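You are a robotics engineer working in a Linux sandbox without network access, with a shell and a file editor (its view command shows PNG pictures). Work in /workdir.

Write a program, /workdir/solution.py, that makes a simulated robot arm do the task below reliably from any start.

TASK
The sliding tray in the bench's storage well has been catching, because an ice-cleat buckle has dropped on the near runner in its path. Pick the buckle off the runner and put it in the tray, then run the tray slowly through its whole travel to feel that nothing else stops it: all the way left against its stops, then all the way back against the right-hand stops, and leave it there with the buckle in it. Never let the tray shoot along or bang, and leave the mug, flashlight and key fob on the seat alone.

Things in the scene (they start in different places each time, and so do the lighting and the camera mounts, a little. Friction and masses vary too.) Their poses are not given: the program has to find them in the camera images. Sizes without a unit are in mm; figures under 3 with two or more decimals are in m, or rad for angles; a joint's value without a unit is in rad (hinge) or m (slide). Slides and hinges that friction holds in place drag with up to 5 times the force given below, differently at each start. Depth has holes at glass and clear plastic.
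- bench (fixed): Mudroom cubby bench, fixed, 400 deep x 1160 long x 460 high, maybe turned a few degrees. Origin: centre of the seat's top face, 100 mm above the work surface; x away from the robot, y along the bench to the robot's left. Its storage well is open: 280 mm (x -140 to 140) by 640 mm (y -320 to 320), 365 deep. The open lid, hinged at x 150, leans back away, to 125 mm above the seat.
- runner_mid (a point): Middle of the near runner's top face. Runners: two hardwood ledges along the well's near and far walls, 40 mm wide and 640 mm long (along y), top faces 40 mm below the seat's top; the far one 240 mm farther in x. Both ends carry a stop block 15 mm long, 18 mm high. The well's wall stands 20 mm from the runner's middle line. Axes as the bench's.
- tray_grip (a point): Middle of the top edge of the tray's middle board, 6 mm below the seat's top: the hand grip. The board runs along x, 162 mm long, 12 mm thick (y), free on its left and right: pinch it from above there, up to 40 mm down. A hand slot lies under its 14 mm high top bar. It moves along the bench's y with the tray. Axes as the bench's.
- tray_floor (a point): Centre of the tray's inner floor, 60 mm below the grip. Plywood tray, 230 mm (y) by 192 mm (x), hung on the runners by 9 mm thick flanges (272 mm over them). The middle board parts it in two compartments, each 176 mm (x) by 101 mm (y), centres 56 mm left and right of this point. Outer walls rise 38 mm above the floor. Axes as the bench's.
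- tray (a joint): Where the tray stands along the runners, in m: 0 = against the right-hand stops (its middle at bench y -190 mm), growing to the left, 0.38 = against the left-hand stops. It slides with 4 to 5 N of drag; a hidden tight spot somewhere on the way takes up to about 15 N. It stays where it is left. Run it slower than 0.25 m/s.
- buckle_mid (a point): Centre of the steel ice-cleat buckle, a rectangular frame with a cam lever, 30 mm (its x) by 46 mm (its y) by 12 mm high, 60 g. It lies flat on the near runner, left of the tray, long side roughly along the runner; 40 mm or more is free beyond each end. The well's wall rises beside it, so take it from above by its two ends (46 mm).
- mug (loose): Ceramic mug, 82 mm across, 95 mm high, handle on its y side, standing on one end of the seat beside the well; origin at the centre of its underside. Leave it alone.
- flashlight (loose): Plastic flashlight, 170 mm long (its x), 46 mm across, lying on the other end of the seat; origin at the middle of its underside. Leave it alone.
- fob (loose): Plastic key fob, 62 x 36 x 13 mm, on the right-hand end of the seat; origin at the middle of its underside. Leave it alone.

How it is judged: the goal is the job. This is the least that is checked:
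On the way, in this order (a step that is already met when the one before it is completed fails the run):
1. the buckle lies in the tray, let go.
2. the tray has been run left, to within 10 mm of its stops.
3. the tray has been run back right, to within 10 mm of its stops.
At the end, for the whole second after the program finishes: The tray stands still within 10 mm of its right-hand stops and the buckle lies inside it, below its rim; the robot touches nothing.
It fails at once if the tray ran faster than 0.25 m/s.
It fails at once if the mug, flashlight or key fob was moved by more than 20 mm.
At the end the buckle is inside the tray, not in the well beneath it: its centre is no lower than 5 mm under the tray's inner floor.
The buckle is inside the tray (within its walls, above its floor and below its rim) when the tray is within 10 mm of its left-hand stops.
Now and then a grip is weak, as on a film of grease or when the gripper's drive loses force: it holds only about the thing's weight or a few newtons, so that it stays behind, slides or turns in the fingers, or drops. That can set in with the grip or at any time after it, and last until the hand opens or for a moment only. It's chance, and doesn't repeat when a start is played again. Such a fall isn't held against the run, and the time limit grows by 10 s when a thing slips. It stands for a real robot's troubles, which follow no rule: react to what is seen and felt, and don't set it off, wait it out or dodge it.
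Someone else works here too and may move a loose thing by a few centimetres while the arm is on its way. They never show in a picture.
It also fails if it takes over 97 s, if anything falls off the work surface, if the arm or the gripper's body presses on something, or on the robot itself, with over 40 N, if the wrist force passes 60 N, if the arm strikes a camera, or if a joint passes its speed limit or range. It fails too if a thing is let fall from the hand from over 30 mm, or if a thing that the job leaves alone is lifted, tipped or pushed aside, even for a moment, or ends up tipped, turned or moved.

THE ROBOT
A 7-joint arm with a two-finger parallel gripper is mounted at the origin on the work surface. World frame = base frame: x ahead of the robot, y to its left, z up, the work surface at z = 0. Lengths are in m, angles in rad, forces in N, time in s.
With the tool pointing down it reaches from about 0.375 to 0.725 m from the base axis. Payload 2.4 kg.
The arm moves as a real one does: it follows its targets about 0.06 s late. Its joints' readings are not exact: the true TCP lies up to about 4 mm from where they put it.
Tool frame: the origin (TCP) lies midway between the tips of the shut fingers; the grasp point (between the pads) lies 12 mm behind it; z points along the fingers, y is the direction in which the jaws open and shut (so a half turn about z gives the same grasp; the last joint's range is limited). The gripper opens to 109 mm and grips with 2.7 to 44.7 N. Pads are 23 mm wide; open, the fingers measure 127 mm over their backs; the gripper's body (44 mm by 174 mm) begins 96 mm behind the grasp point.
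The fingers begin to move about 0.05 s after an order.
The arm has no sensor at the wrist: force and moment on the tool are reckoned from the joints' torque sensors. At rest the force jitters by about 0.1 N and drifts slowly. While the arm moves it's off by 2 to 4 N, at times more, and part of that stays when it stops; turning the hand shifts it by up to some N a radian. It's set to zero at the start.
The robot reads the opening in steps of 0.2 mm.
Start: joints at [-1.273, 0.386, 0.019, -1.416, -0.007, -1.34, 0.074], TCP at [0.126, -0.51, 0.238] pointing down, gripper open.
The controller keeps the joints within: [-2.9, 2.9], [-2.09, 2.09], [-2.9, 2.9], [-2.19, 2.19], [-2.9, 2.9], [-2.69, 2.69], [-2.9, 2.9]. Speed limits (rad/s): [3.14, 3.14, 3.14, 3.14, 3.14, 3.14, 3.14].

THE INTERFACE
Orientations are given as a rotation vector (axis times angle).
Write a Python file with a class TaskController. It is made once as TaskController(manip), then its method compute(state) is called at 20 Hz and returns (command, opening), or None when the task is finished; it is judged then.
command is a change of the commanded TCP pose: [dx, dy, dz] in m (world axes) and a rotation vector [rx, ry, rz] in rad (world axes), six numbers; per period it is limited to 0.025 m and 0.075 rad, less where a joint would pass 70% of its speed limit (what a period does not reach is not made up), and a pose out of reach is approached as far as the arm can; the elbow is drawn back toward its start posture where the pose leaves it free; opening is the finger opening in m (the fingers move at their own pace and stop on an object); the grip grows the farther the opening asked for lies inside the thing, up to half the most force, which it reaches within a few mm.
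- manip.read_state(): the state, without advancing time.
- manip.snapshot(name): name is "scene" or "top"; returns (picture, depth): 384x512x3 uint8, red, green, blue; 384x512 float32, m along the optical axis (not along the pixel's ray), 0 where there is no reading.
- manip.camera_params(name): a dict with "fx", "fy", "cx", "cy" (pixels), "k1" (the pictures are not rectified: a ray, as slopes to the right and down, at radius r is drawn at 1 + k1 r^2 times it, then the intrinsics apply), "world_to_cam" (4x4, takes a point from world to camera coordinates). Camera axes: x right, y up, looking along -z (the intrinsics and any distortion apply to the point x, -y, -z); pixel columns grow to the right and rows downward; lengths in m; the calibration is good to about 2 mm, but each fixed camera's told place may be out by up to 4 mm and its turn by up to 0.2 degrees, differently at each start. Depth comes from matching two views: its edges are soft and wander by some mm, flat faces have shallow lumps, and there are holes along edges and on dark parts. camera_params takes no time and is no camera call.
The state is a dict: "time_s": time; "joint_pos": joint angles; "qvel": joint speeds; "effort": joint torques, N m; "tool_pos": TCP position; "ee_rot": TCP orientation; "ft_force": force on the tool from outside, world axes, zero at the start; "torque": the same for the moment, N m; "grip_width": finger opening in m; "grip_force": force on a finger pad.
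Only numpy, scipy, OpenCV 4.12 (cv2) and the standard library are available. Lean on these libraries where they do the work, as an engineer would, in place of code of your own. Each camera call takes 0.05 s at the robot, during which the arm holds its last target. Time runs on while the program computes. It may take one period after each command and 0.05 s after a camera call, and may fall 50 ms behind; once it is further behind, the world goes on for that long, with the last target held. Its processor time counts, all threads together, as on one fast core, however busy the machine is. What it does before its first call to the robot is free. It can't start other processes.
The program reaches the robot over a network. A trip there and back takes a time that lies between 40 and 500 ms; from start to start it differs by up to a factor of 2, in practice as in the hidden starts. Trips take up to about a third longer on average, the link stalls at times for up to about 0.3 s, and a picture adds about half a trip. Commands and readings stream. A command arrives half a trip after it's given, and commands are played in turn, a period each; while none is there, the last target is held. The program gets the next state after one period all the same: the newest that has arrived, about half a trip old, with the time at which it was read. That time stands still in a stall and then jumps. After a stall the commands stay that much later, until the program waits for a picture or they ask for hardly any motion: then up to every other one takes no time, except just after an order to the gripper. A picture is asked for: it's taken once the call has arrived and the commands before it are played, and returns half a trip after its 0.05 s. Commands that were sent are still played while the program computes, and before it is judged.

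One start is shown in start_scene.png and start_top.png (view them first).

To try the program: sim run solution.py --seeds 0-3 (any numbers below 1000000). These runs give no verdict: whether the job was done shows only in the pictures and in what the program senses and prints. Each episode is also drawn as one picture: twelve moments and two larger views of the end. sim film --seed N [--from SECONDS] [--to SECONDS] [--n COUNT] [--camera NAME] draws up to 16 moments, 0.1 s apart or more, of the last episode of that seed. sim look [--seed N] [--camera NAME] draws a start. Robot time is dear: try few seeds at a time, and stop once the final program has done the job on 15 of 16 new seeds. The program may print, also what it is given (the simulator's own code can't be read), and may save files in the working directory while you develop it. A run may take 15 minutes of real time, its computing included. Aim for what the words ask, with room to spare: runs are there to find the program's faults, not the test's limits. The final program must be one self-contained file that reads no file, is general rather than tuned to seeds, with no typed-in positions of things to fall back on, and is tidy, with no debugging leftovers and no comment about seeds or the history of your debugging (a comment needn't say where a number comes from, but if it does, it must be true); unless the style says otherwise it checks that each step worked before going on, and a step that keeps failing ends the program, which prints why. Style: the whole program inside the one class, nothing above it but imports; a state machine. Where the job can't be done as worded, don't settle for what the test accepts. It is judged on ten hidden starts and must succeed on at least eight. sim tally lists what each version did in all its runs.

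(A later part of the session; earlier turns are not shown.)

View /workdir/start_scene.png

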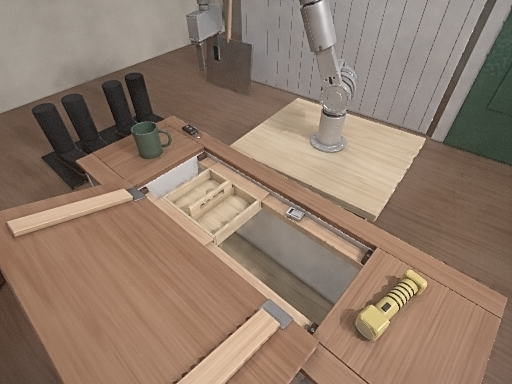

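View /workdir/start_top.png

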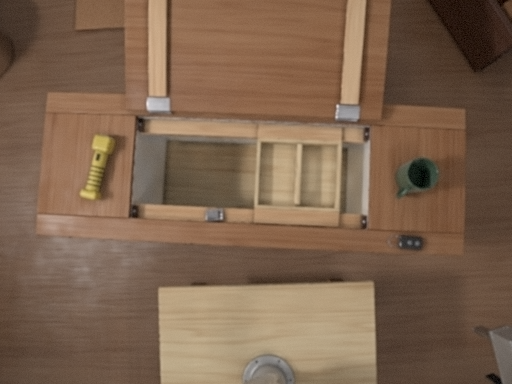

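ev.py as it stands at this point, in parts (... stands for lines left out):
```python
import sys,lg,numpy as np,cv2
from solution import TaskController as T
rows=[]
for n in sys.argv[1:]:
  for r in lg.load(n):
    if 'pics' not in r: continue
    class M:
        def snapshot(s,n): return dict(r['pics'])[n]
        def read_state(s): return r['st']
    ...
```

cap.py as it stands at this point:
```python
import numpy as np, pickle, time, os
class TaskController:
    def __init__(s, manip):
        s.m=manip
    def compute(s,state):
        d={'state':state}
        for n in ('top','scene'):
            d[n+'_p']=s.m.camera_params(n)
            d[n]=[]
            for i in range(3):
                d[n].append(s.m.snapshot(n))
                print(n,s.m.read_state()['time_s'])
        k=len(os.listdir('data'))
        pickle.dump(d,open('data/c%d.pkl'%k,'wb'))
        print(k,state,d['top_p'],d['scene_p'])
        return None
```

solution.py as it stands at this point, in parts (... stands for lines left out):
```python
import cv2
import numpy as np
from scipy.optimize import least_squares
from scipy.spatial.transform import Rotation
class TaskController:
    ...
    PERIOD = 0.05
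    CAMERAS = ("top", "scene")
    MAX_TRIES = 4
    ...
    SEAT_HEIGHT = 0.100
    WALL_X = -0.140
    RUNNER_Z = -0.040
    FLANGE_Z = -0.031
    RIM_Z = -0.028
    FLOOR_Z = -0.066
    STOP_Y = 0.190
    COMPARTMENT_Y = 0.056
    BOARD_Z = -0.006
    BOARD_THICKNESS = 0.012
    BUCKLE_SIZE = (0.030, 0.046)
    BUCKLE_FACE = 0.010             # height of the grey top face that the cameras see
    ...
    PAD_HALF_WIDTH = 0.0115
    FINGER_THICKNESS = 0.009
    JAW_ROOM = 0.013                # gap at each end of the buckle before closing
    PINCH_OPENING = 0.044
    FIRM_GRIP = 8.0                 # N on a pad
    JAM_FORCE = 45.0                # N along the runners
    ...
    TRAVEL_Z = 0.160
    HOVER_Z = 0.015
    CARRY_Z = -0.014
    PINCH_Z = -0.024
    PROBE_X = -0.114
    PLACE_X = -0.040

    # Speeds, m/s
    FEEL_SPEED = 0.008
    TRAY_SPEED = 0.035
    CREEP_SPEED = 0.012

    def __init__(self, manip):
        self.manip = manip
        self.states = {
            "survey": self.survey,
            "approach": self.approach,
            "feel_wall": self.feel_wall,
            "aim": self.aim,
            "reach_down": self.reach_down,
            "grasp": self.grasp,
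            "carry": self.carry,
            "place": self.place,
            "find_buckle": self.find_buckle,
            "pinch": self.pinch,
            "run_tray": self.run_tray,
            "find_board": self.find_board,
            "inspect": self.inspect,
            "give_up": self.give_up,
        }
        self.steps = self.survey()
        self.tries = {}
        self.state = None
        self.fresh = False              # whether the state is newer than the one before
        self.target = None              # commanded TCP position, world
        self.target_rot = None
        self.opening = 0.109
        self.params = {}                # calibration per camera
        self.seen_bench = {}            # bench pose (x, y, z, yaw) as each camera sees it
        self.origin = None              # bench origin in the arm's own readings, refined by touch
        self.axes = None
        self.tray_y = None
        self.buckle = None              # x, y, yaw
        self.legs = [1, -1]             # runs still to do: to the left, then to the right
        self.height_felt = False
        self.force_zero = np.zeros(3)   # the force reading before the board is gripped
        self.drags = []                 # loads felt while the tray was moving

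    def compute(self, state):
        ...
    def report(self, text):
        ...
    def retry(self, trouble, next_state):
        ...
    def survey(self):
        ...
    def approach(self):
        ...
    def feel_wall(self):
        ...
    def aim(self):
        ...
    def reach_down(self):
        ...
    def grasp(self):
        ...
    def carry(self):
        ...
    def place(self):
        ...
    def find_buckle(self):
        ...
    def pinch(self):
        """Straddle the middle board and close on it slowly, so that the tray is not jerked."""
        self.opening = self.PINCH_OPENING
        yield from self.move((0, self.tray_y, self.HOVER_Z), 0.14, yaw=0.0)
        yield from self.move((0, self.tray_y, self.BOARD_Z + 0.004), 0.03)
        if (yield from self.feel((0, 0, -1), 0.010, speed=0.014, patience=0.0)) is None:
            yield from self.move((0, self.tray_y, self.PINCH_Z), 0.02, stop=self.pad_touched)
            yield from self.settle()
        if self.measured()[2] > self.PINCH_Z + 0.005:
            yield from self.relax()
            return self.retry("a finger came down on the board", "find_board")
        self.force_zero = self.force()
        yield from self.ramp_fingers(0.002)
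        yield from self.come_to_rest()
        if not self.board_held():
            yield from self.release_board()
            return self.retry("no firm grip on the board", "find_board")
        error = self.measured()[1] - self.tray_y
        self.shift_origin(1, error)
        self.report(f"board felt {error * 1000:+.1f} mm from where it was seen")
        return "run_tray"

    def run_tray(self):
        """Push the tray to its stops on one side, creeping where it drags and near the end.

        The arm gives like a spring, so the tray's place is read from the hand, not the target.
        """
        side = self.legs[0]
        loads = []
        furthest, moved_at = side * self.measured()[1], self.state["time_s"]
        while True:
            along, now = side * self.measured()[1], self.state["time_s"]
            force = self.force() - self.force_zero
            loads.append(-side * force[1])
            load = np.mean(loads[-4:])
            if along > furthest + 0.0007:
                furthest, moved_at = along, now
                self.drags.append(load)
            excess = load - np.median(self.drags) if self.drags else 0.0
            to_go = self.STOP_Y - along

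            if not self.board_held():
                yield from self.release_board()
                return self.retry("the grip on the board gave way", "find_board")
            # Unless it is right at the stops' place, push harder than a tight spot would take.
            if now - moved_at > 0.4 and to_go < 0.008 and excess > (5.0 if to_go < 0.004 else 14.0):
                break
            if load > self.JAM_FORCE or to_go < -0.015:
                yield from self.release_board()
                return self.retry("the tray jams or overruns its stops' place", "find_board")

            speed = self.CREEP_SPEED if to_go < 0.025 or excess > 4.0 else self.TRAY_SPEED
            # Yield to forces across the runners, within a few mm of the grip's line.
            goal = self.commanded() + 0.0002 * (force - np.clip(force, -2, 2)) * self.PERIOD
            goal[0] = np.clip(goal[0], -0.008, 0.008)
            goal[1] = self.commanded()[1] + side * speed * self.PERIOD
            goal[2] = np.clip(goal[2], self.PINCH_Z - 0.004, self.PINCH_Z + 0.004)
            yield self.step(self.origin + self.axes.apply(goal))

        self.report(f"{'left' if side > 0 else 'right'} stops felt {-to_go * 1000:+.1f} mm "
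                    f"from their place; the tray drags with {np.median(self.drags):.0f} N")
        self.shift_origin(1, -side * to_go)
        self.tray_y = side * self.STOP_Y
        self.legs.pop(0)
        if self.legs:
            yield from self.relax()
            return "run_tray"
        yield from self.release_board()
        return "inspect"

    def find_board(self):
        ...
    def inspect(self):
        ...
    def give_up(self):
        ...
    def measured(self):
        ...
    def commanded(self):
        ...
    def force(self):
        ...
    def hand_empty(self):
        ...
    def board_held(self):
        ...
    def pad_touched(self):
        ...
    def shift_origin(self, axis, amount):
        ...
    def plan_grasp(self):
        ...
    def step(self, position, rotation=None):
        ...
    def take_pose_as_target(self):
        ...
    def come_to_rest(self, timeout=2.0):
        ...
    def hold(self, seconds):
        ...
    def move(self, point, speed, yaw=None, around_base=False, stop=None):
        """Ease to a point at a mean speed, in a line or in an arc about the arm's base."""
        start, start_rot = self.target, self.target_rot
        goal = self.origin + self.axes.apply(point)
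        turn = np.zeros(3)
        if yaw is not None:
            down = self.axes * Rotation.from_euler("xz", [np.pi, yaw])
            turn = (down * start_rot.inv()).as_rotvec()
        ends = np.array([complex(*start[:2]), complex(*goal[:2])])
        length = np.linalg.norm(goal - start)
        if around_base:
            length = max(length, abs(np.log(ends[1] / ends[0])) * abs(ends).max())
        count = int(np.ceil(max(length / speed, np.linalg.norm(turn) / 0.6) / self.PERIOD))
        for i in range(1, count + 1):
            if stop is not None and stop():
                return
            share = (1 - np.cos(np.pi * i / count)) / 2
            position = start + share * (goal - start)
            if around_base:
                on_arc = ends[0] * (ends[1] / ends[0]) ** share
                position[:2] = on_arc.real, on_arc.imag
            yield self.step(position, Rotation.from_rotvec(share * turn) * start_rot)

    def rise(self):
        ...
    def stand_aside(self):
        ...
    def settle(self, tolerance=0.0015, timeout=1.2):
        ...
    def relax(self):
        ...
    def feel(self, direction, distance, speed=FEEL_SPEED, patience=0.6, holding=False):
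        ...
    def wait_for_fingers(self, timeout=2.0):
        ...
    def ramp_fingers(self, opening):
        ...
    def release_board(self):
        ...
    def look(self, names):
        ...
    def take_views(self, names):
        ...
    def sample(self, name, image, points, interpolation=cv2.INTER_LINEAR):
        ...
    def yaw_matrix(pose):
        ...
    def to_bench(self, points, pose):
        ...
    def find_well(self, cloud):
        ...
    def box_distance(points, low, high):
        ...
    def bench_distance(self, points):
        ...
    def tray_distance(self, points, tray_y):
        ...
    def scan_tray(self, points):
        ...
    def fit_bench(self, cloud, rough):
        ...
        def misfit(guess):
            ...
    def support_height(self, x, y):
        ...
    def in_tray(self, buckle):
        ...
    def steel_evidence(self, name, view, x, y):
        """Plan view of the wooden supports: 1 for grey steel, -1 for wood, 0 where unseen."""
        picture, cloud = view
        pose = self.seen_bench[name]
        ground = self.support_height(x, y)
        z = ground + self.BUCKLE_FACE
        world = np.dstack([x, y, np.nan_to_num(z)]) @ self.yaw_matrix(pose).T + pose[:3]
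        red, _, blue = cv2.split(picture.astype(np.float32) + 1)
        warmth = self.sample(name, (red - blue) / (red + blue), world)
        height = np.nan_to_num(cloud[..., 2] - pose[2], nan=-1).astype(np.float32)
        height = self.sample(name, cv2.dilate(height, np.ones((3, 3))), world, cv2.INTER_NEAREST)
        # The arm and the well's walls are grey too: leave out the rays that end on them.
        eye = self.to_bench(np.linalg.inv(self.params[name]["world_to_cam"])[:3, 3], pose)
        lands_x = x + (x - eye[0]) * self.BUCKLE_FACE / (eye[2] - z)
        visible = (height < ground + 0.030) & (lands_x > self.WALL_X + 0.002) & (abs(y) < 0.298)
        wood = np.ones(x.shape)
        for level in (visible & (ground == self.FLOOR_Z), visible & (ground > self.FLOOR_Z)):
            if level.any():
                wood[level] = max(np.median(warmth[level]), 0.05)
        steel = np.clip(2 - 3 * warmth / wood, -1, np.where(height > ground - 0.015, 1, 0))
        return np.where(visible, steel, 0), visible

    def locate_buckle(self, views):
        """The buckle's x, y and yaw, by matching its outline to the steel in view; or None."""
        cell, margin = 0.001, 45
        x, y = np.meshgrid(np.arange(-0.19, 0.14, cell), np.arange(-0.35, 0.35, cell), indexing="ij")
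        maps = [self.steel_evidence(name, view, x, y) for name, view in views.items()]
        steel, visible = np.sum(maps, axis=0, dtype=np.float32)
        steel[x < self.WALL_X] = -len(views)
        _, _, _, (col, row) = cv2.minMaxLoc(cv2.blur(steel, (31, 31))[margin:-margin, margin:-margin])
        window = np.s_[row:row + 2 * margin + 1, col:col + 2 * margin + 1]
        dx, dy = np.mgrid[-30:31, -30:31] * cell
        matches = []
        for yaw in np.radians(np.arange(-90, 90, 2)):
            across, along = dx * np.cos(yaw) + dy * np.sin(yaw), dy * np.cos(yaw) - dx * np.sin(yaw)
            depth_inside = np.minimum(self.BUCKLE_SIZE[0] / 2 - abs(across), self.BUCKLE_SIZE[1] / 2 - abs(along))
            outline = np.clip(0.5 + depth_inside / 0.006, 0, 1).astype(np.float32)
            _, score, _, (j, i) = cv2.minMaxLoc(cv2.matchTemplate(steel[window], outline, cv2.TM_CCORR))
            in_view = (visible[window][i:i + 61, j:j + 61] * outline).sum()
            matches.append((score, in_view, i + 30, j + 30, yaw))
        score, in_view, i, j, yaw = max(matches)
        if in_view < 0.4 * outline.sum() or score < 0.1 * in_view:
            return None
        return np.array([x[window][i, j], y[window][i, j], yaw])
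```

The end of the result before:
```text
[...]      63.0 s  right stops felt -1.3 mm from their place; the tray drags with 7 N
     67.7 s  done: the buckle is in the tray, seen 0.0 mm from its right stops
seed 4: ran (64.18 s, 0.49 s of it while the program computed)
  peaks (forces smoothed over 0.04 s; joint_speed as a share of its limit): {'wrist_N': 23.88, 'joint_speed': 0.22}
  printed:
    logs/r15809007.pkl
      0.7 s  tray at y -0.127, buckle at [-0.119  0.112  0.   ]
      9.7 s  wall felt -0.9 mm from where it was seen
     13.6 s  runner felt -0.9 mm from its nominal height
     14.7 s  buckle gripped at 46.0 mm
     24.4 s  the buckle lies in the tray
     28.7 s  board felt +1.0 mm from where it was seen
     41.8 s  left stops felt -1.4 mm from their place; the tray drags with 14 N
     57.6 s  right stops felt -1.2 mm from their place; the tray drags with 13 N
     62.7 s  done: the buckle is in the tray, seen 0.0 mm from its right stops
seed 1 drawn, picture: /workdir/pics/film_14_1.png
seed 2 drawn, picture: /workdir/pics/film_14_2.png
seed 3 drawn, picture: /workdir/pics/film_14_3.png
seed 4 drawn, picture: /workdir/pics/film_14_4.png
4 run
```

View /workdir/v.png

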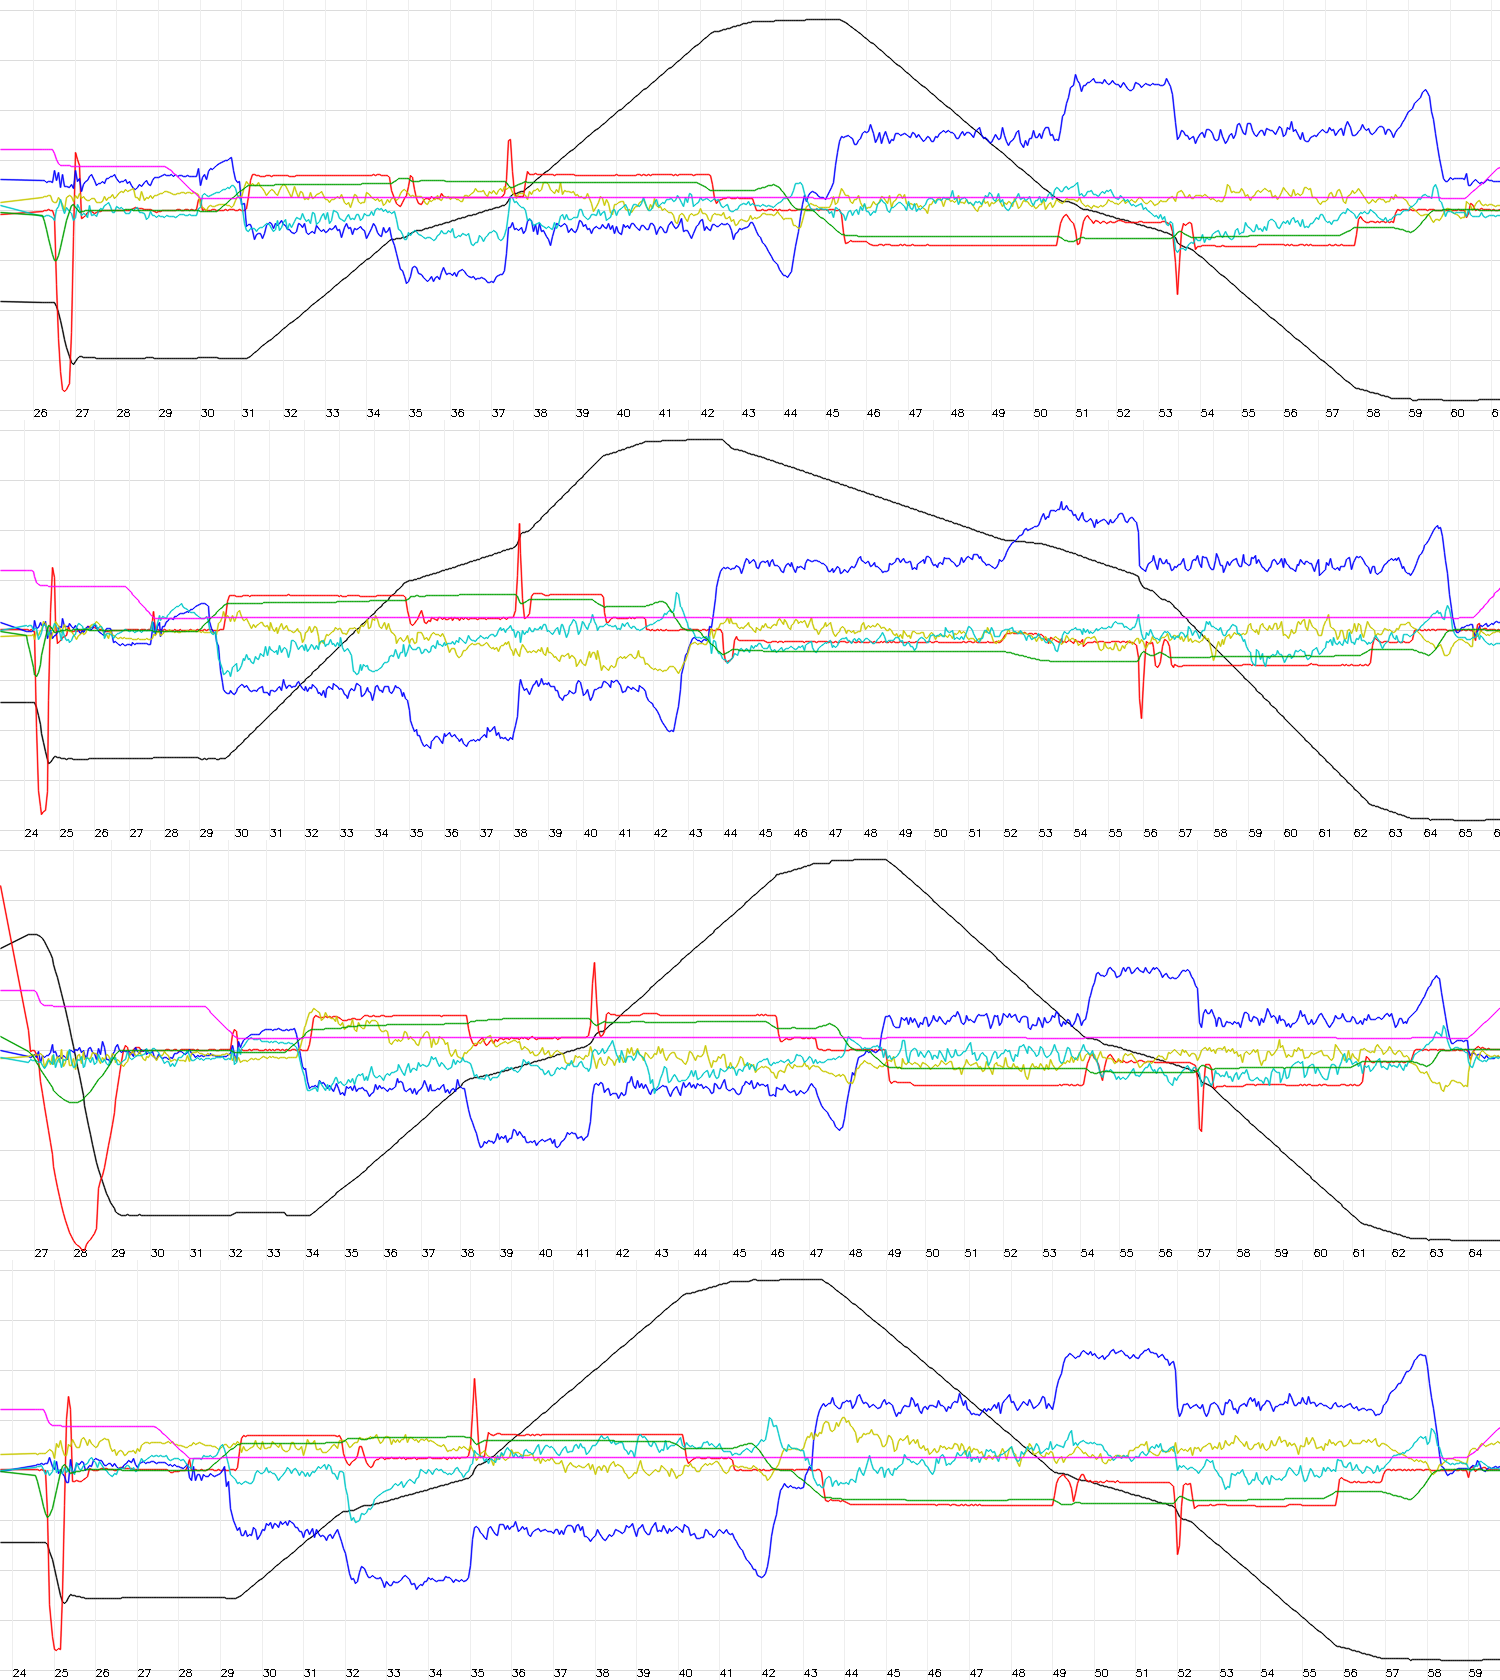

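```bash
cd /workdir; cat > mk.sh <<'E'
sed 's/^        if in_view < 0.4/        print("   q %.2f %.2f "%(score\/max(in_view,1),in_view\/outline.sum()),end="")\n&/' solution.py > soldbg.py
E
sh mk.sh; sed -i 's/from solution/from soldbg/' ev.py; python3 ev.py logs/r15808950.pkl logs/r15809027.pkl logs/r15809007.pkl; python3 ev.py logs/r15809022.pkl
```

View /workdir/v.png

```text
   q 0.85 1.88 approach 0.0 [-118.0  142.0  -10.0]
   q 0.80 0.88 reach_down 11.1 [-118.0  142.0  -12.0]
   q 0.62 1.34 pinch 25.2 [-41.0 -94.0   0.0]
   q 0.70 2.00 inspect 63.5 [ -42.0 -135.0    0.0]
   q 0.81 1.72 approach 0.0 [-121.0   96.0    4.0]
   q 0.67 0.81 reach_down 10.5 [-121.0   96.0    0.0]
   q 0.42 1.07 pinch 23.3 [-41.0 -74.0  -4.0]
   q 0.52 2.00 inspect 68.5 [ -41.0 -136.0    0.0]
   q 0.83 1.88 approach 0.0 [-119.0  112.0    0.0]
   q 0.77 0.91 reach_down 10.5 [-118.0  113.0    0.0]
   q 0.25 1.51 pinch 23.7 [-41.0 -74.0  -8.0]
   q 0.38 1.94 inspect 62.0 [ -40.0 -135.0   -6.0]
   q 0.69 1.80 approach 0.0 [-120.0  110.0  -10.0]
   q 0.53 0.79 reach_down 10.8 [-121.0  110.0  -12.0]
   q 0.06 0.88 find_buckle 24.1 None
   q 0.39 2.00 pinch 26.1 [ -44.0 -111.0    0.0]
   q 0.39 2.00 inspect 67.1 [ -45.0 -137.0    0.0]
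```

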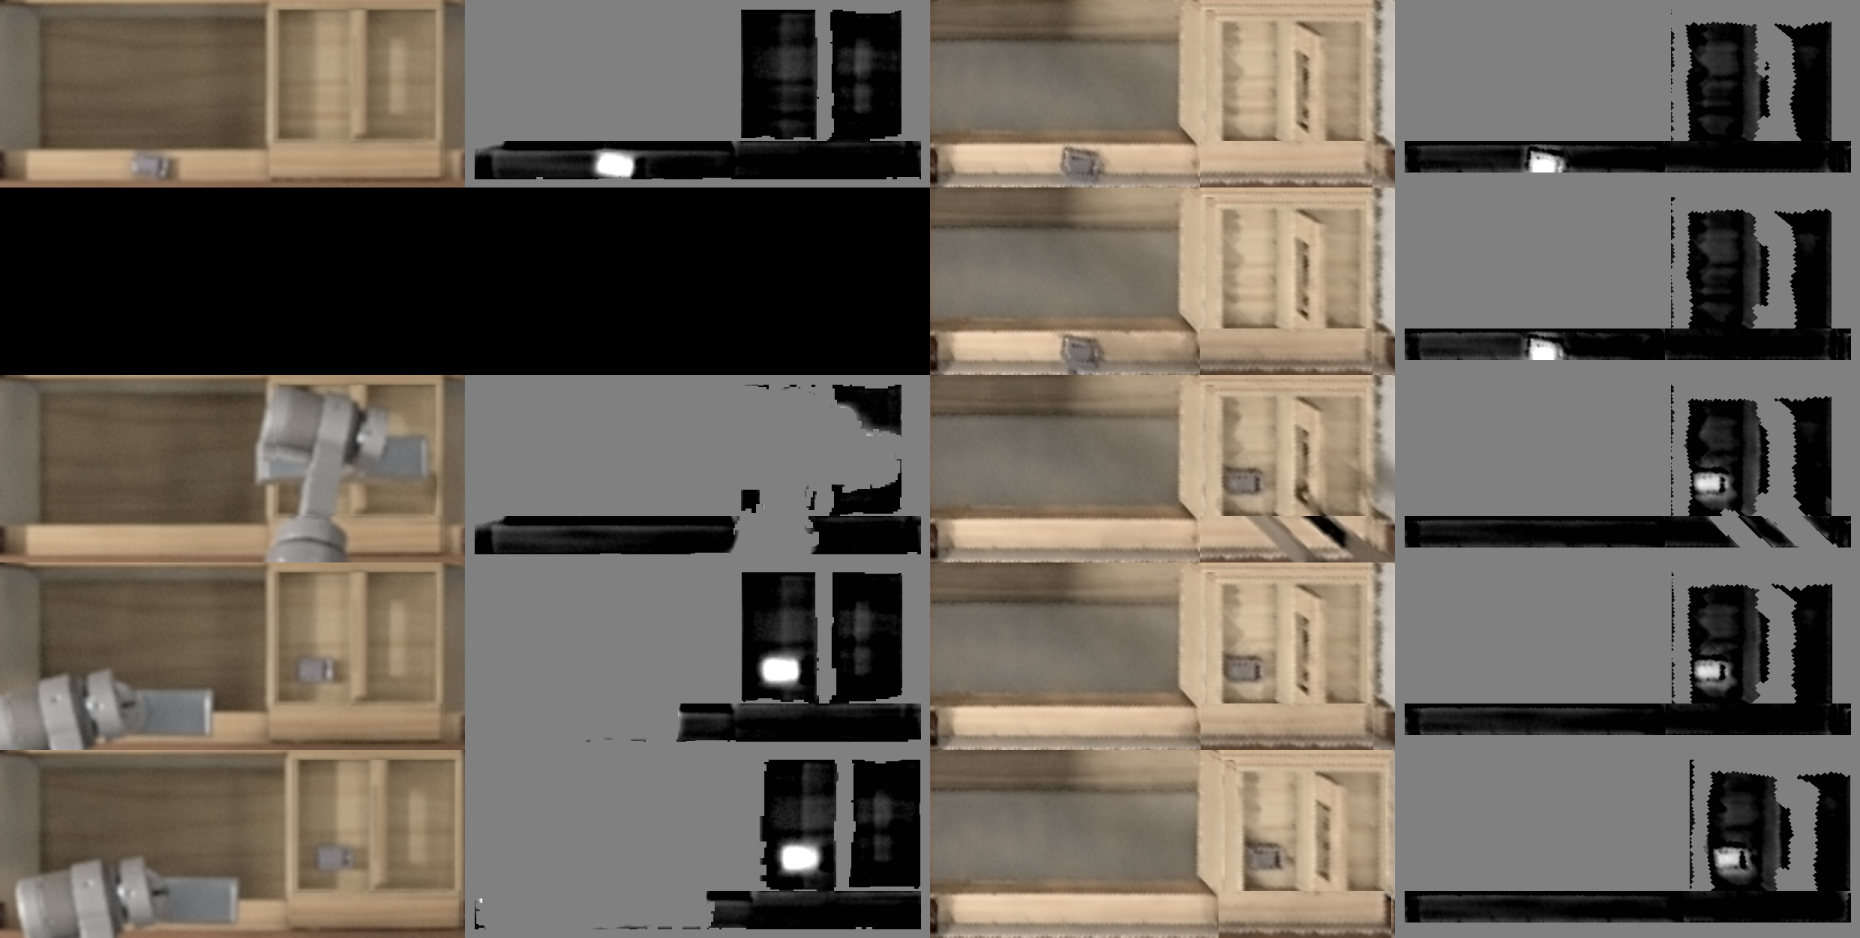

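```bash
cd /workdir; cat > tune.py <<'E'
import glob,lg,numpy as np,cv2
src=open('solution.py').read()
recs=[r for n in sorted(glob.glob('logs/r*.pkl'))[2:] for r in lg.load(n) if 'pics' in r]
x,y=np.meshgrid(np.arange(-.19,.14,.001),np.arange(-.35,.35,.001),indexing='ij')
for e in (1,.75,.5,.25):
    ns={}; exec(src.replace("(red - blue) / (red + blue)","(red - blue) / (red + blue) ** %f"%e),ns); res={}
    for r in recs:
        class M:
            def snapshot(s,n): return dict(r['pics'])[n]
            def read_state(s): return r['st']
        c=ns['TaskController'](M()); c.params=r['params']; c.seen_bench=r['seen']; c.tray_y=r['tray_y']
        v=c.take_views(list(dict(r['pics'])))
        for k in v:
            if k=='top' and r['tag'] not in('approach','inspect'): continue
            s,vis=c.steel_evidence(k,v[k],x,y); b=cv2.blur(s,(41,27)); n=cv2.blur(vis*1.,(41,27)); q=np.where(n>.5,b/np.maximum(n,.01),-1)
            i=np.unravel_index(b.argmax(),b.shape); far=np.hypot(x-x[i],y-y[i])>.055
            res.setdefault((k,'tray' if x[i]>-.09 else 'runner'),[]).append((q[i],q[far].max()))
    for k,a in sorted(res.items()): a=np.array(a); print(e,k,len(a),'true min %.2f mean %.2f  false max %.2f'%(a[:,0].min(),a[:,0].mean(),a[:,1].max()))
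E
python3 tune.py
```

```text
1 ('scene', 'runner') 10 true min 0.64 mean 0.83  false max -0.39
1 ('scene', 'tray') 12 true min 0.06 mean 0.38  false max -0.34
1 ('top', 'runner') 5 true min 0.93 mean 0.96  false max -0.04
1 ('top', 'tray') 5 true min 0.93 mean 0.96  false max -0.08
0.75 ('scene', 'runner') 10 true min 0.71 mean 0.87  false max -0.35
0.75 ('scene', 'tray') 12 true min 0.21 mean 0.48  false max -0.33
0.75 ('top', 'runner') 5 true min 0.94 mean 0.97  false max -0.02
0.75 ('top', 'tray') 5 true min 0.95 mean 0.96  false max -0.05
0.5 ('scene', 'runner') 10 true min 0.77 mean 0.91  false max -0.29
0.5 ('scene', 'tray') 12 true min 0.31 mean 0.58  false max -0.31
0.5 ('top', 'runner') 5 true min 0.95 mean 0.97  false max -0.01
0.5 ('top', 'tray') 5 true min 0.96 mean 0.97  false max -0.03
0.25 ('scene', 'runner') 10 true min 0.79 mean 0.93  false max -0.23
0.25 ('scene', 'tray') 12 true min 0.44 mean 0.67  false max -0.24
0.25 ('top', 'runner') 5 true min 0.93 mean 0.97  false max 0.01
0.25 ('top', 'tray') 5 true min 0.97 mean 0.97  false max -0.01
```

```bash
cd /workdir; python3 - <<'E'
s=open('solution.py').read()
s=s.replace("(red - blue) / (red + blue)","(red - blue) / np.sqrt(red + blue)")
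s=s.replace("TRAY_SPEED = 0.035","TRAY_SPEED = 0.040").replace("to_go < 0.025 or","to_go < 0.027 or")
s=s.replace("        self.force_zero = self.force()\n","        if not self.drags:\n            self.force_zero = self.force()\n")
s=s.replace("        if self.legs:\n            yield from self.relax()","        if self.legs:\n            self.drags = []\n            yield from self.relax()")
s=s.replace("# loads felt while the tray was moving","# loads felt on this run while the tray was moving")
s=s.replace("        count = int(np.ceil(max(length / speed, np.linalg.norm(turn) / 0.6) / self.PERIOD))","        seconds = max(length / speed, np.sqrt(length / 0.2), np.linalg.norm(turn) / 0.6)\n        count = int(np.ceil(seconds / self.PERIOD))")
open('solution.py','w').write(s)
E
cat > inj.txt <<'E'

_Log = TaskController
class TaskController(_Log):
    n1 = 0; n2 = 0
    def compute(s, st):
        r = super().compute(st)
        if r is None or s.target is None: return r
        tag = s.steps.__name__; p = s.commanded()
        if s.n1 < 5 and (s.n1 or (tag == 'carry' and DROP(p, s.tray_y))):
            if not s.n1: print('INJECT drop', p, s.tray_y)
            s.n1 += 1; return r[0], 0.056
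        if s.n2 < 10 and (s.n2 or (tag == 'run_tray' and GIVE(p, s.legs))):
            if not s.n2: print('INJECT give', p)
            s.n2 += 1; return r[0], 0.05
        return r
E
mkinj(){ cat solution.py wrap.txt inj.txt > $1; echo "DROP=lambda p,ty: $2
GIVE=lambda p,l: $3" >> $1; }
mkinj i1.py 'p[1]<ty+.2' 'p[1]>0.17'
mkinj i2.py 'p[1]<ty+.075' 'l[0]<0 and p[1]<-.1'
mkinj i3.py 'p[1]<ty+.135' 'False'
sim run i1.py --seeds 0; sim run i2.py --seeds 1; sim run i3.py --seeds 2
```

```text
seed 0: ran (78.72 s, 0.62 s of it while the program computed)
  peaks (forces smoothed over 0.04 s; joint_speed as a share of its limit): {'wrist_N': 22.89, 'joint_speed': 0.22}
  printed:
    logs/r15959970.pkl
      0.5 s  tray at y -0.113, buckle at [-0.119  0.185  0.105]
      9.9 s  wall felt -3.1 mm from where it was seen
     13.7 s  runner felt -0.9 mm from its nominal height
     14.7 s  buckle gripped at 46.7 mm
    INJECT drop [-0.119       0.08480484 -0.014     ] -0.11349999999999993
     17.4 s  the buckle slipped out on the way
     18.4 s  the buckle lies outside the tray
     23.0 s  buckle gripped at 48.0 mm
     32.2 s  the buckle lies in the tray
     37.3 s  board felt +1.9 mm from where it was seen
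    INJECT give [-0.00138008  0.17055686 -0.02577716]
     48.9 s  the grip on the board gave way
     54.8 s  board felt +0.0 mm from where it was seen
     57.9 s  left stops felt -1.3 mm from their place; the tray drags with 12 N
     72.3 s  right stops felt -1.2 mm from their place; the tray drags with 13 N
     77.2 s  done: the buckle is in the tray, seen -0.5 mm from its right stops
seed 0 drawn, picture: /workdir/pics/film_15_0.png
1 run
seed 1: ran (78.67 s, 0.72 s of it while the program computed)
  peaks (forces smoothed over 0.04 s; joint_speed as a share of its limit): {'wrist_N': 20.06, 'joint_speed': 0.22}
  printed:
    logs/r16046487.pkl
      0.8 s  tray at y -0.149, buckle at [-0.118  0.142 -0.14 ]
     10.0 s  wall felt -0.2 mm from where it was seen
     14.2 s  runner felt -0.9 mm from its nominal height
     15.3 s  buckle gripped at 46.2 mm
    INJECT drop [-0.118      -0.07620736 -0.014     ] -0.14849999999999997
     19.2 s  the buckle slipped out on the way
     20.5 s  the buckle lies outside the tray
     24.8 s  buckle gripped at 46.7 mm
     32.8 s  the buckle lies in the tray
     37.3 s  board felt +1.2 mm from where it was seen
     49.5 s  left stops felt -1.3 mm from their place; the tray drags with 9 N
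    INJECT give [-0.00076336 -0.1004     -0.02408318]
     62.0 s  the grip on the board gave way
     67.5 s  board felt +0.6 mm from where it was seen
     71.9 s  right stops felt -0.5 mm from their place; the tray drags with 10 N
     77.1 s  done: the buckle is in the tray, seen -1.0 mm from its right stops
seed 1 drawn, picture: /workdir/pics/film_16_1.png
1 run
seed 2: ran (37.56 s, 0.83 s of it while the program computed)
  peaks (forces smoothed over 0.04 s; joint_speed as a share of its limit): {'wrist_N': 12.86, 'joint_speed': 0.21}
  printed:
    logs/r16128448.pkl
      0.6 s  tray at y -0.129, buckle at [-0.119  0.096  0.07 ]
      9.6 s  wall felt -2.5 mm from where it was seen
     13.4 s  runner felt -0.9 mm from its nominal height
     14.4 s  buckle gripped at 45.7 mm
    INJECT drop [-0.119       0.00452205 -0.014     ] -0.12899999999999995
     17.0 s  the buckle slipped out on the way
     18.1 s  the buckle lies outside the tray
     23.0 s  the fingers closed on nothing
     24.3 s  the buckle lies outside the tray
     28.7 s  the fingers closed on nothing
     30.0 s  the buckle lies outside the tray
     34.3 s  the fingers closed on nothing
     35.6 s  giving up: the buckle lies outside the tray (4 times)
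seed 2 drawn, picture: /workdir/pics/film_17_2.png
1 run
```

```bash
cd /workdir; sh mk.sh; python3 ev.py logs/r16128448.pkl; python3 lg.py logs/r16128448.pkl 20 24 3; cp v.png v1.png; python3 lg.py plot logs/r15959970.pkl logs/r16046487.pkl
```

View /workdir/v1.png

View /workdir/pics/film_17_2.png

```text
   q 0.83 1.84 approach 0.0 [-119.0   96.0    4.0]
   q 0.78 0.88 reach_down 10.4 [-119.0   96.0    4.0]
   q 0.74 0.77 aim 17.4 [-123.0    3.0    0.0]
   q 0.72 0.75 reach_down 18.9 [-123.0    3.0    0.0]
   q 0.84 0.85 aim 23.6 [-120.0   13.0   -4.0]
   q 0.81 0.85 reach_down 24.6 [-120.0   14.0    0.0]
   q 0.81 0.85 aim 29.4 [-120.0   14.0    0.0]
   q 0.81 0.85 reach_down 30.2 [-120.0   14.0    0.0]
   q 0.77 0.91 give_up 35.0 [-120.0   14.0    0.0]
reach_down 20.00 [-123.0    3.0  -14.9] [-122.4    2.9   -9.6] [ 0.2  1.2 -2.1] v -1 op 72.0 72.1 0.0
reach_down 20.15 [-123.0    3.0  -19.3] [-122.3    2.8  -12.8] [-1.5 -0.3 -1.2] v 0 op 72.0 72.1 0.0
reach_down 20.30 [-123.0    3.0  -23.1] [-122.1    3.1  -15.2] [-1.4  0.2 -0.8] v 2 op 72.0 72.1 0.0
reach_down 20.45 [-123.0    3.0  -24.4] [-122.3    3.2  -19.8] [ 0.1 -0.1 -0.2] v -0 op 72.0 72.1 0.0
reach_down 20.60 [-123.0    3.0  -25.6] [-122.4    3.2  -23.3] [ 0.2  0.5 -0.8] v 0 op 72.0 72.1 0.0
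reach_down 20.75 [-123.0    3.0  -26.8] [-122.2    3.2  -24.4] [-0.5  0.5 -0.7] v 0 op 72.0 72.1 0.0
reach_down 20.90 [-123.0    3.0  -28.0] [-122.2    3.2  -25.5] [-0.5  0.1 -0.2] v 0 op 72.0 72.1 0.0
reach_down 21.05 [-123.0    3.0  -29.2] [-122.3    3.2  -26.8] [-0.3  2.6 -1.0] v 0 op 72.0 72.1 0.0
reach_down 21.20 [-123.0    3.0  -30.4] [-122.3    3.2  -28.0] [-1.2  1.2 -0.2] v -0 op 72.0 72.1 0.0
reach_down 21.35 [-123.0    3.0  -30.3] [-122.3    3.2  -29.1] [-0.6  2.0  2.5] v -0 op 72.0 72.1 1.6
reach_down 21.50 [-123.0    3.0  -27.6] [-122.1    3.3  -29.2] [-2.1  2.1 10.4] v 0 op 72.0 72.1 5.5
reach_down 21.65 [-123.0    3.0  -27.6] [-122.2    3.3  -29.1] [0.4 1.0 6.0] v -0 op 72.0 72.1 3.1
grasp 21.80 [-123.0    3.0  -27.6] [-122.4    3.3  -29.1] [0.6 0.9 3.1] v 0 op 36.0 72.1 1.5
grasp 21.95 [-123.0    3.0  -27.6] [-123.0    3.3  -29.0] [ 1.4 -0.3 -0.2] v 1 op 36.0 72.1 0.1
grasp 22.10 [-123.0    3.0  -27.6] [-124.3    3.3  -28.5] [ 1.1 -0.3 -0.8] v -0 op 36.0 66.1 0.0
grasp 22.25 [-123.0    3.0  -27.6] [-123.7    3.4  -27.8] [0.4 1.4 0.1] v 0 op 36.0 45.3 0.0
grasp 22.40 [-123.0    3.0  -27.6] [-123.0    2.6  -27.1] [ 0.7 -0.3  1.5] v -8 op 72.0 36.5 3.3
grasp 22.55 [-123.0    3.0  -27.6] [-122.9    2.5  -27.1] [ 0.3 -1.5  1.1] v -0 op 72.0 36.0 3.9
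grasp 22.70 [-123.0    3.0  -27.6] [-122.2    2.3  -27.1] [ 0.4 -1.2  1.4] v -2 op 72.0 42.0 0.7
grasp 22.85 [-123.0    3.0  -27.6] [-122.2    1.8  -27.1] [-0.5 -0.0 -0.4] v 2 op 72.0 62.8 0.0
find_buckle 23.00 [-123.0    3.0  -26.9] [-122.2    2.7  -27.1] [-0.4  0.3  0.9] v 5 op 72.0 71.6 0.0
find_buckle 23.15 [-123.0    3.0  -18.4] [-122.2    3.3  -27.1] [-0.8 -0.2  1.5] v 2 op 72.0 72.1 0.0
find_buckle 23.30 [-123.0    3.0   -3.7] [-122.5    3.3  -26.3] [-1.3  0.8  0.5] v 0 op 72.0 72.1 0.0
find_buckle 23.45 [-123.0    3.0    9.6] [-122.8    3.3  -16.1] [-0.6 -0.8 -0.6] v 0 op 72.0 72.1 0.0
find_buckle 23.60 [-123.0    3.0   15.0] [-122.3    3.3   -0.6] [-0.3  0.2 -1.2] v 0 op 72.0 72.1 0.0
```

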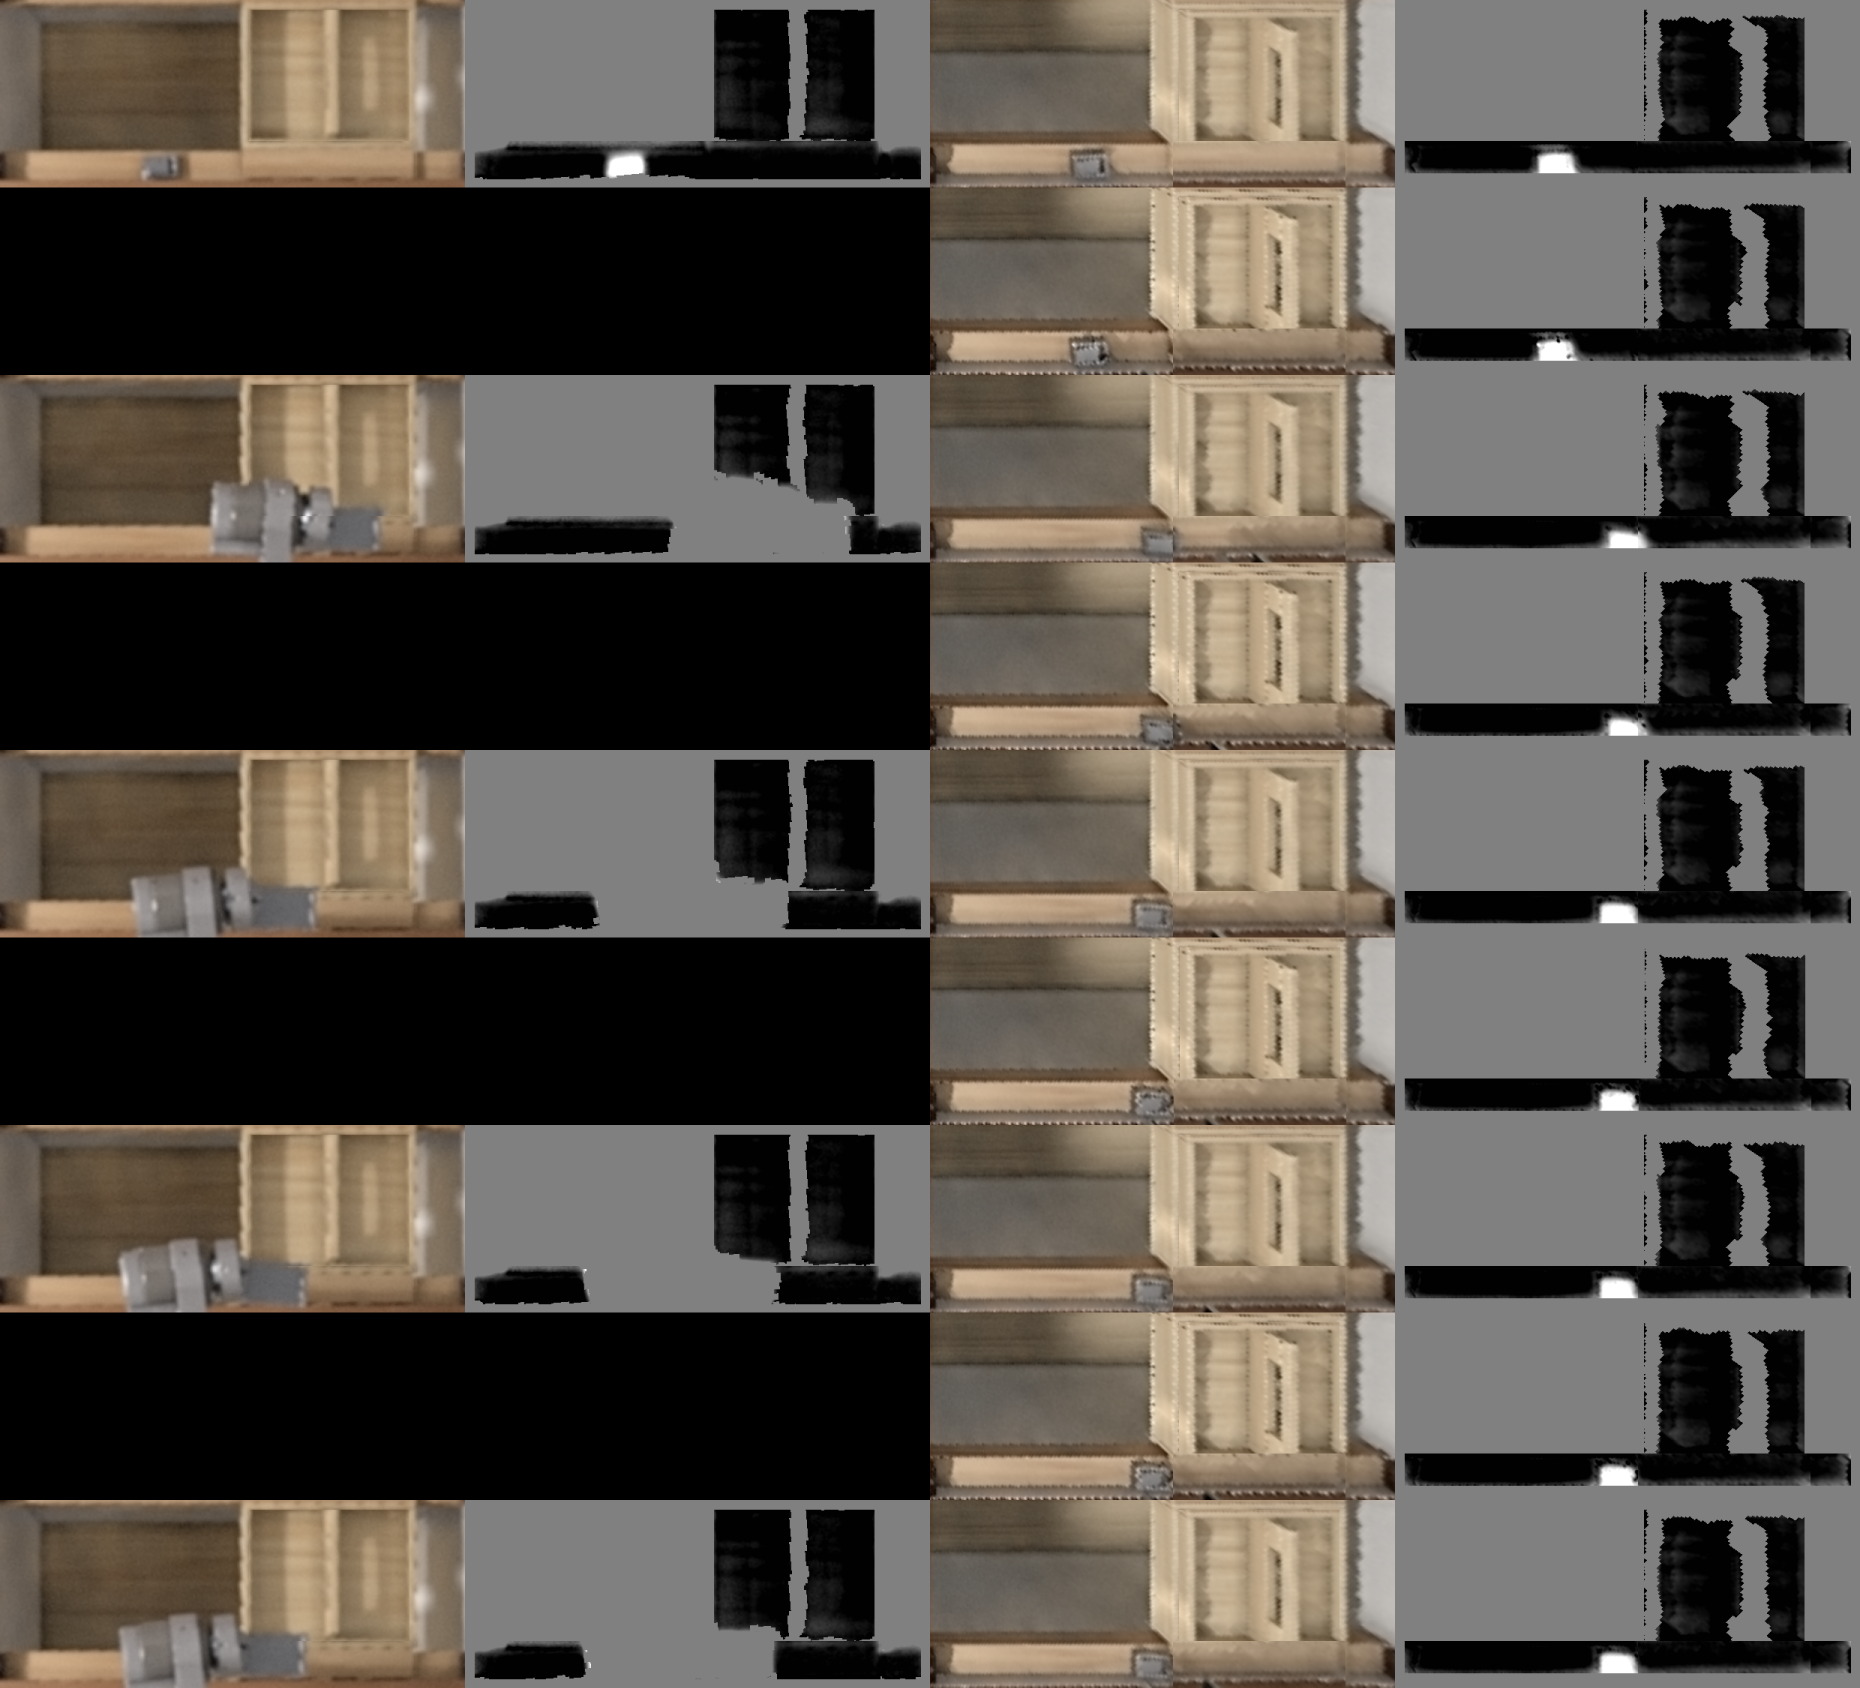

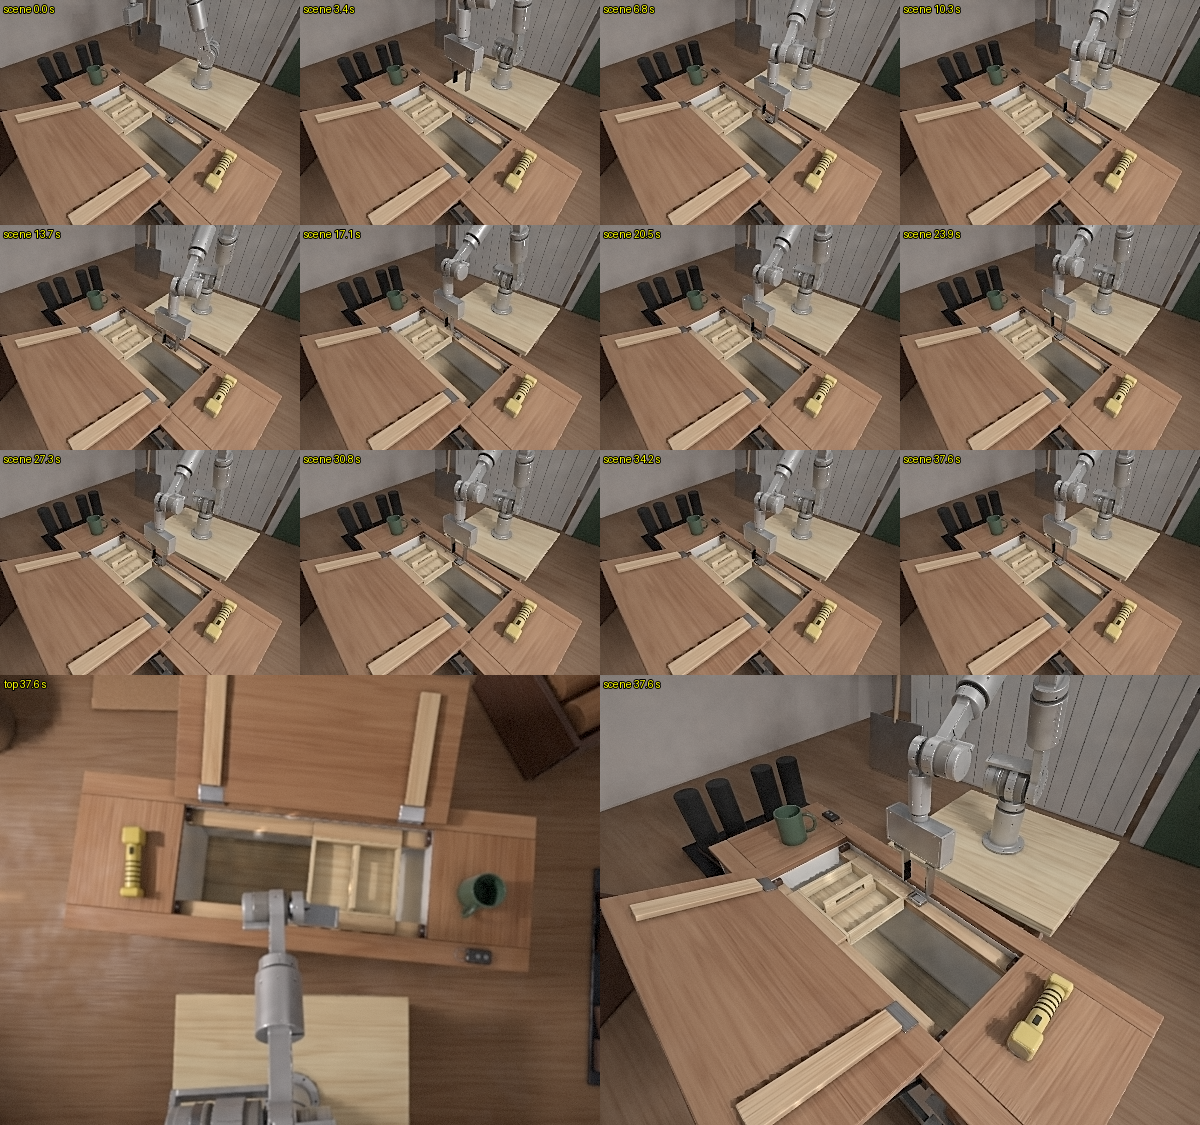

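```bash
cd /workdir; cat > tune2.py <<'E'
import glob,lg,numpy as np,cv2,pickle
src=open('solution.py').read()
for hi,grow in ((1,0),(2,0),(2,.001),(2,.002),(1,.002)):
    ns={}; exec(src.replace("ground - 0.015, 1, 0)","ground - 0.015, %f, 0)"%hi).replace("0.5 + depth_inside / 0.006","0.5 + (depth_inside+%f) / 0.006"%grow),ns); print(hi,grow)
    for k in range(6):
        d=pickle.load(open('data/c%d.pkl'%k,'rb'))
        class M:
            i=0
            def camera_params(s,n): return d[n+'_p']
            def snapshot(s,n): return d[n][s.i]
            def read_state(s): return d['state']
        m=M(); c=ns['TaskController'](m); c.report=lambda t:0; c.compute(d['state']); c.compute(d['state']); o=[]
        for m.i in range(3):
            v=c.take_views(c.CAMERAS); o.append([c.locate_buckle(w)*(1000,1000,57.3) for w in (v,{'top':v['top']},{'scene':v['scene']})])
        o=np.array(o); print('  ',k,*o[:,:,2].T.round().astype(int),o[0,:,0],o[0,:,1])
E
python3 tune2.py
```

```text
1 0
   0 [6 8 6] [6 8 6] [6 6 6] [-118.0 -119.0 -118.0] [185.0 185.0 185.0]
   1 [-10 -10 -10] [-10  -6  -8] [-12 -12 -10] [-120.0 -120.0 -120.0] [109.0 109.0 108.0]
   2 [4 4 4] [4 4 4] [0 0 0] [-120.0 -121.0 -119.0] [96.0 97.0 95.0]
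   3 [-6 -8 -8] [-4 -6 -4] [-10 -10 -10] [-117.0 -118.0 -117.0] [143.0 143.0 143.0]
   4 [6 8 6] [ 8 10  8] [8 8 8] [-118.0 -118.0 -119.0] [94.0 94.0 94.0]
   5 [0 0 0] [0 0 0] [0 0 0] [-118.0 -119.0 -117.0] [112.0 112.0 112.0]
2 0
   0 [6 8 6] [6 8 6] [6 6 6] [-118.0 -119.0 -118.0] [185.0 185.0 185.0]
   1 [-10 -10 -10] [-10  -6  -8] [-12 -12 -10] [-120.0 -120.0 -120.0] [109.0 109.0 108.0]
   2 [4 4 4] [4 4 4] [0 0 0] [-120.0 -121.0 -119.0] [96.0 97.0 95.0]
   3 [-6 -8 -8] [-4 -6 -4] [-8 -8 -8] [-117.0 -118.0 -117.0] [143.0 143.0 143.0]
   4 [6 6 6] [ 8 10  8] [8 8 8] [-118.0 -118.0 -119.0] [94.0 94.0 94.0]
   5 [0 0 0] [0 0 0] [0 0 0] [-118.0 -119.0 -117.0] [112.0 112.0 112.0]
2 0.001
   0 [8 8 6] [6 8 6] [6 6 6] [-119.0 -119.0 -118.0] [185.0 185.0 184.0]
   1 [-10  -8  -8] [-8 -6 -6] [-10 -10 -10] [-120.0 -120.0 -120.0] [109.0 109.0 108.0]
   2 [0 4 0] [4 4 2] [0 0 0] [-120.0 -120.0 -120.0] [96.0 97.0 95.0]
   3 [-6 -8 -8] [-4 -6 -4] [-10 -10 -12] [-117.0 -118.0 -117.0] [143.0 143.0 143.0]
   4 [10  8  8] [ 8 10  8] [8 8 8] [-119.0 -118.0 -119.0] [94.0 94.0 94.0]
   5 [0 0 0] [0 0 0] [0 0 0] [-118.0 -119.0 -117.0] [112.0 112.0 112.0]
2 0.002
   0 [8 8 6] [6 8 6] [8 8 8] [-119.0 -119.0 -119.0] [185.0 185.0 184.0]
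   1 [-8 -8 -8] [-8 -6 -6] [-8 -8 -8] [-120.0 -119.0 -121.0] [109.0 109.0 108.0]
   2 [0 0 0] [2 2 0] [0 0 0] [-121.0 -120.0 -121.0] [96.0 97.0 95.0]
   3 [-8 -8 -8] [-4 -6 -6] [-12 -12 -12] [-118.0 -117.0 -118.0] [143.0 143.0 143.0]
   4 [ 8 10  8] [10 12 10] [6 6 6] [-119.0 -118.0 -120.0] [94.0 94.0 94.0]
   5 [0 0 0] [0 0 0] [0 0 0] [-119.0 -119.0 -118.0] [112.0 112.0 112.0]
1 0.002
   0 [8 8 6] [6 8 6] [8 8 8] [-119.0 -119.0 -119.0] [185.0 185.0 184.0]
   1 [-8 -8 -8] [-8 -6 -6] [-8 -8 -8] [-120.0 -119.0 -121.0] [109.0 109.0 108.0]
   2 [0 0 0] [2 2 0] [0 0 0] [-121.0 -120.0 -121.0] [96.0 97.0 95.0]
   3 [-8 -8 -8] [-4 -6 -6] [-12 -12 -12] [-118.0 -117.0 -118.0] [143.0 143.0 142.0]
   4 [ 8 10  8] [10 12 10] [6 6 6] [-119.0 -118.0 -120.0] [94.0 94.0 94.0]
   5 [0 0 0] [0 0 0] [0 0 0] [-119.0 -119.0 -118.0] [112.0 112.0 112.0]
```

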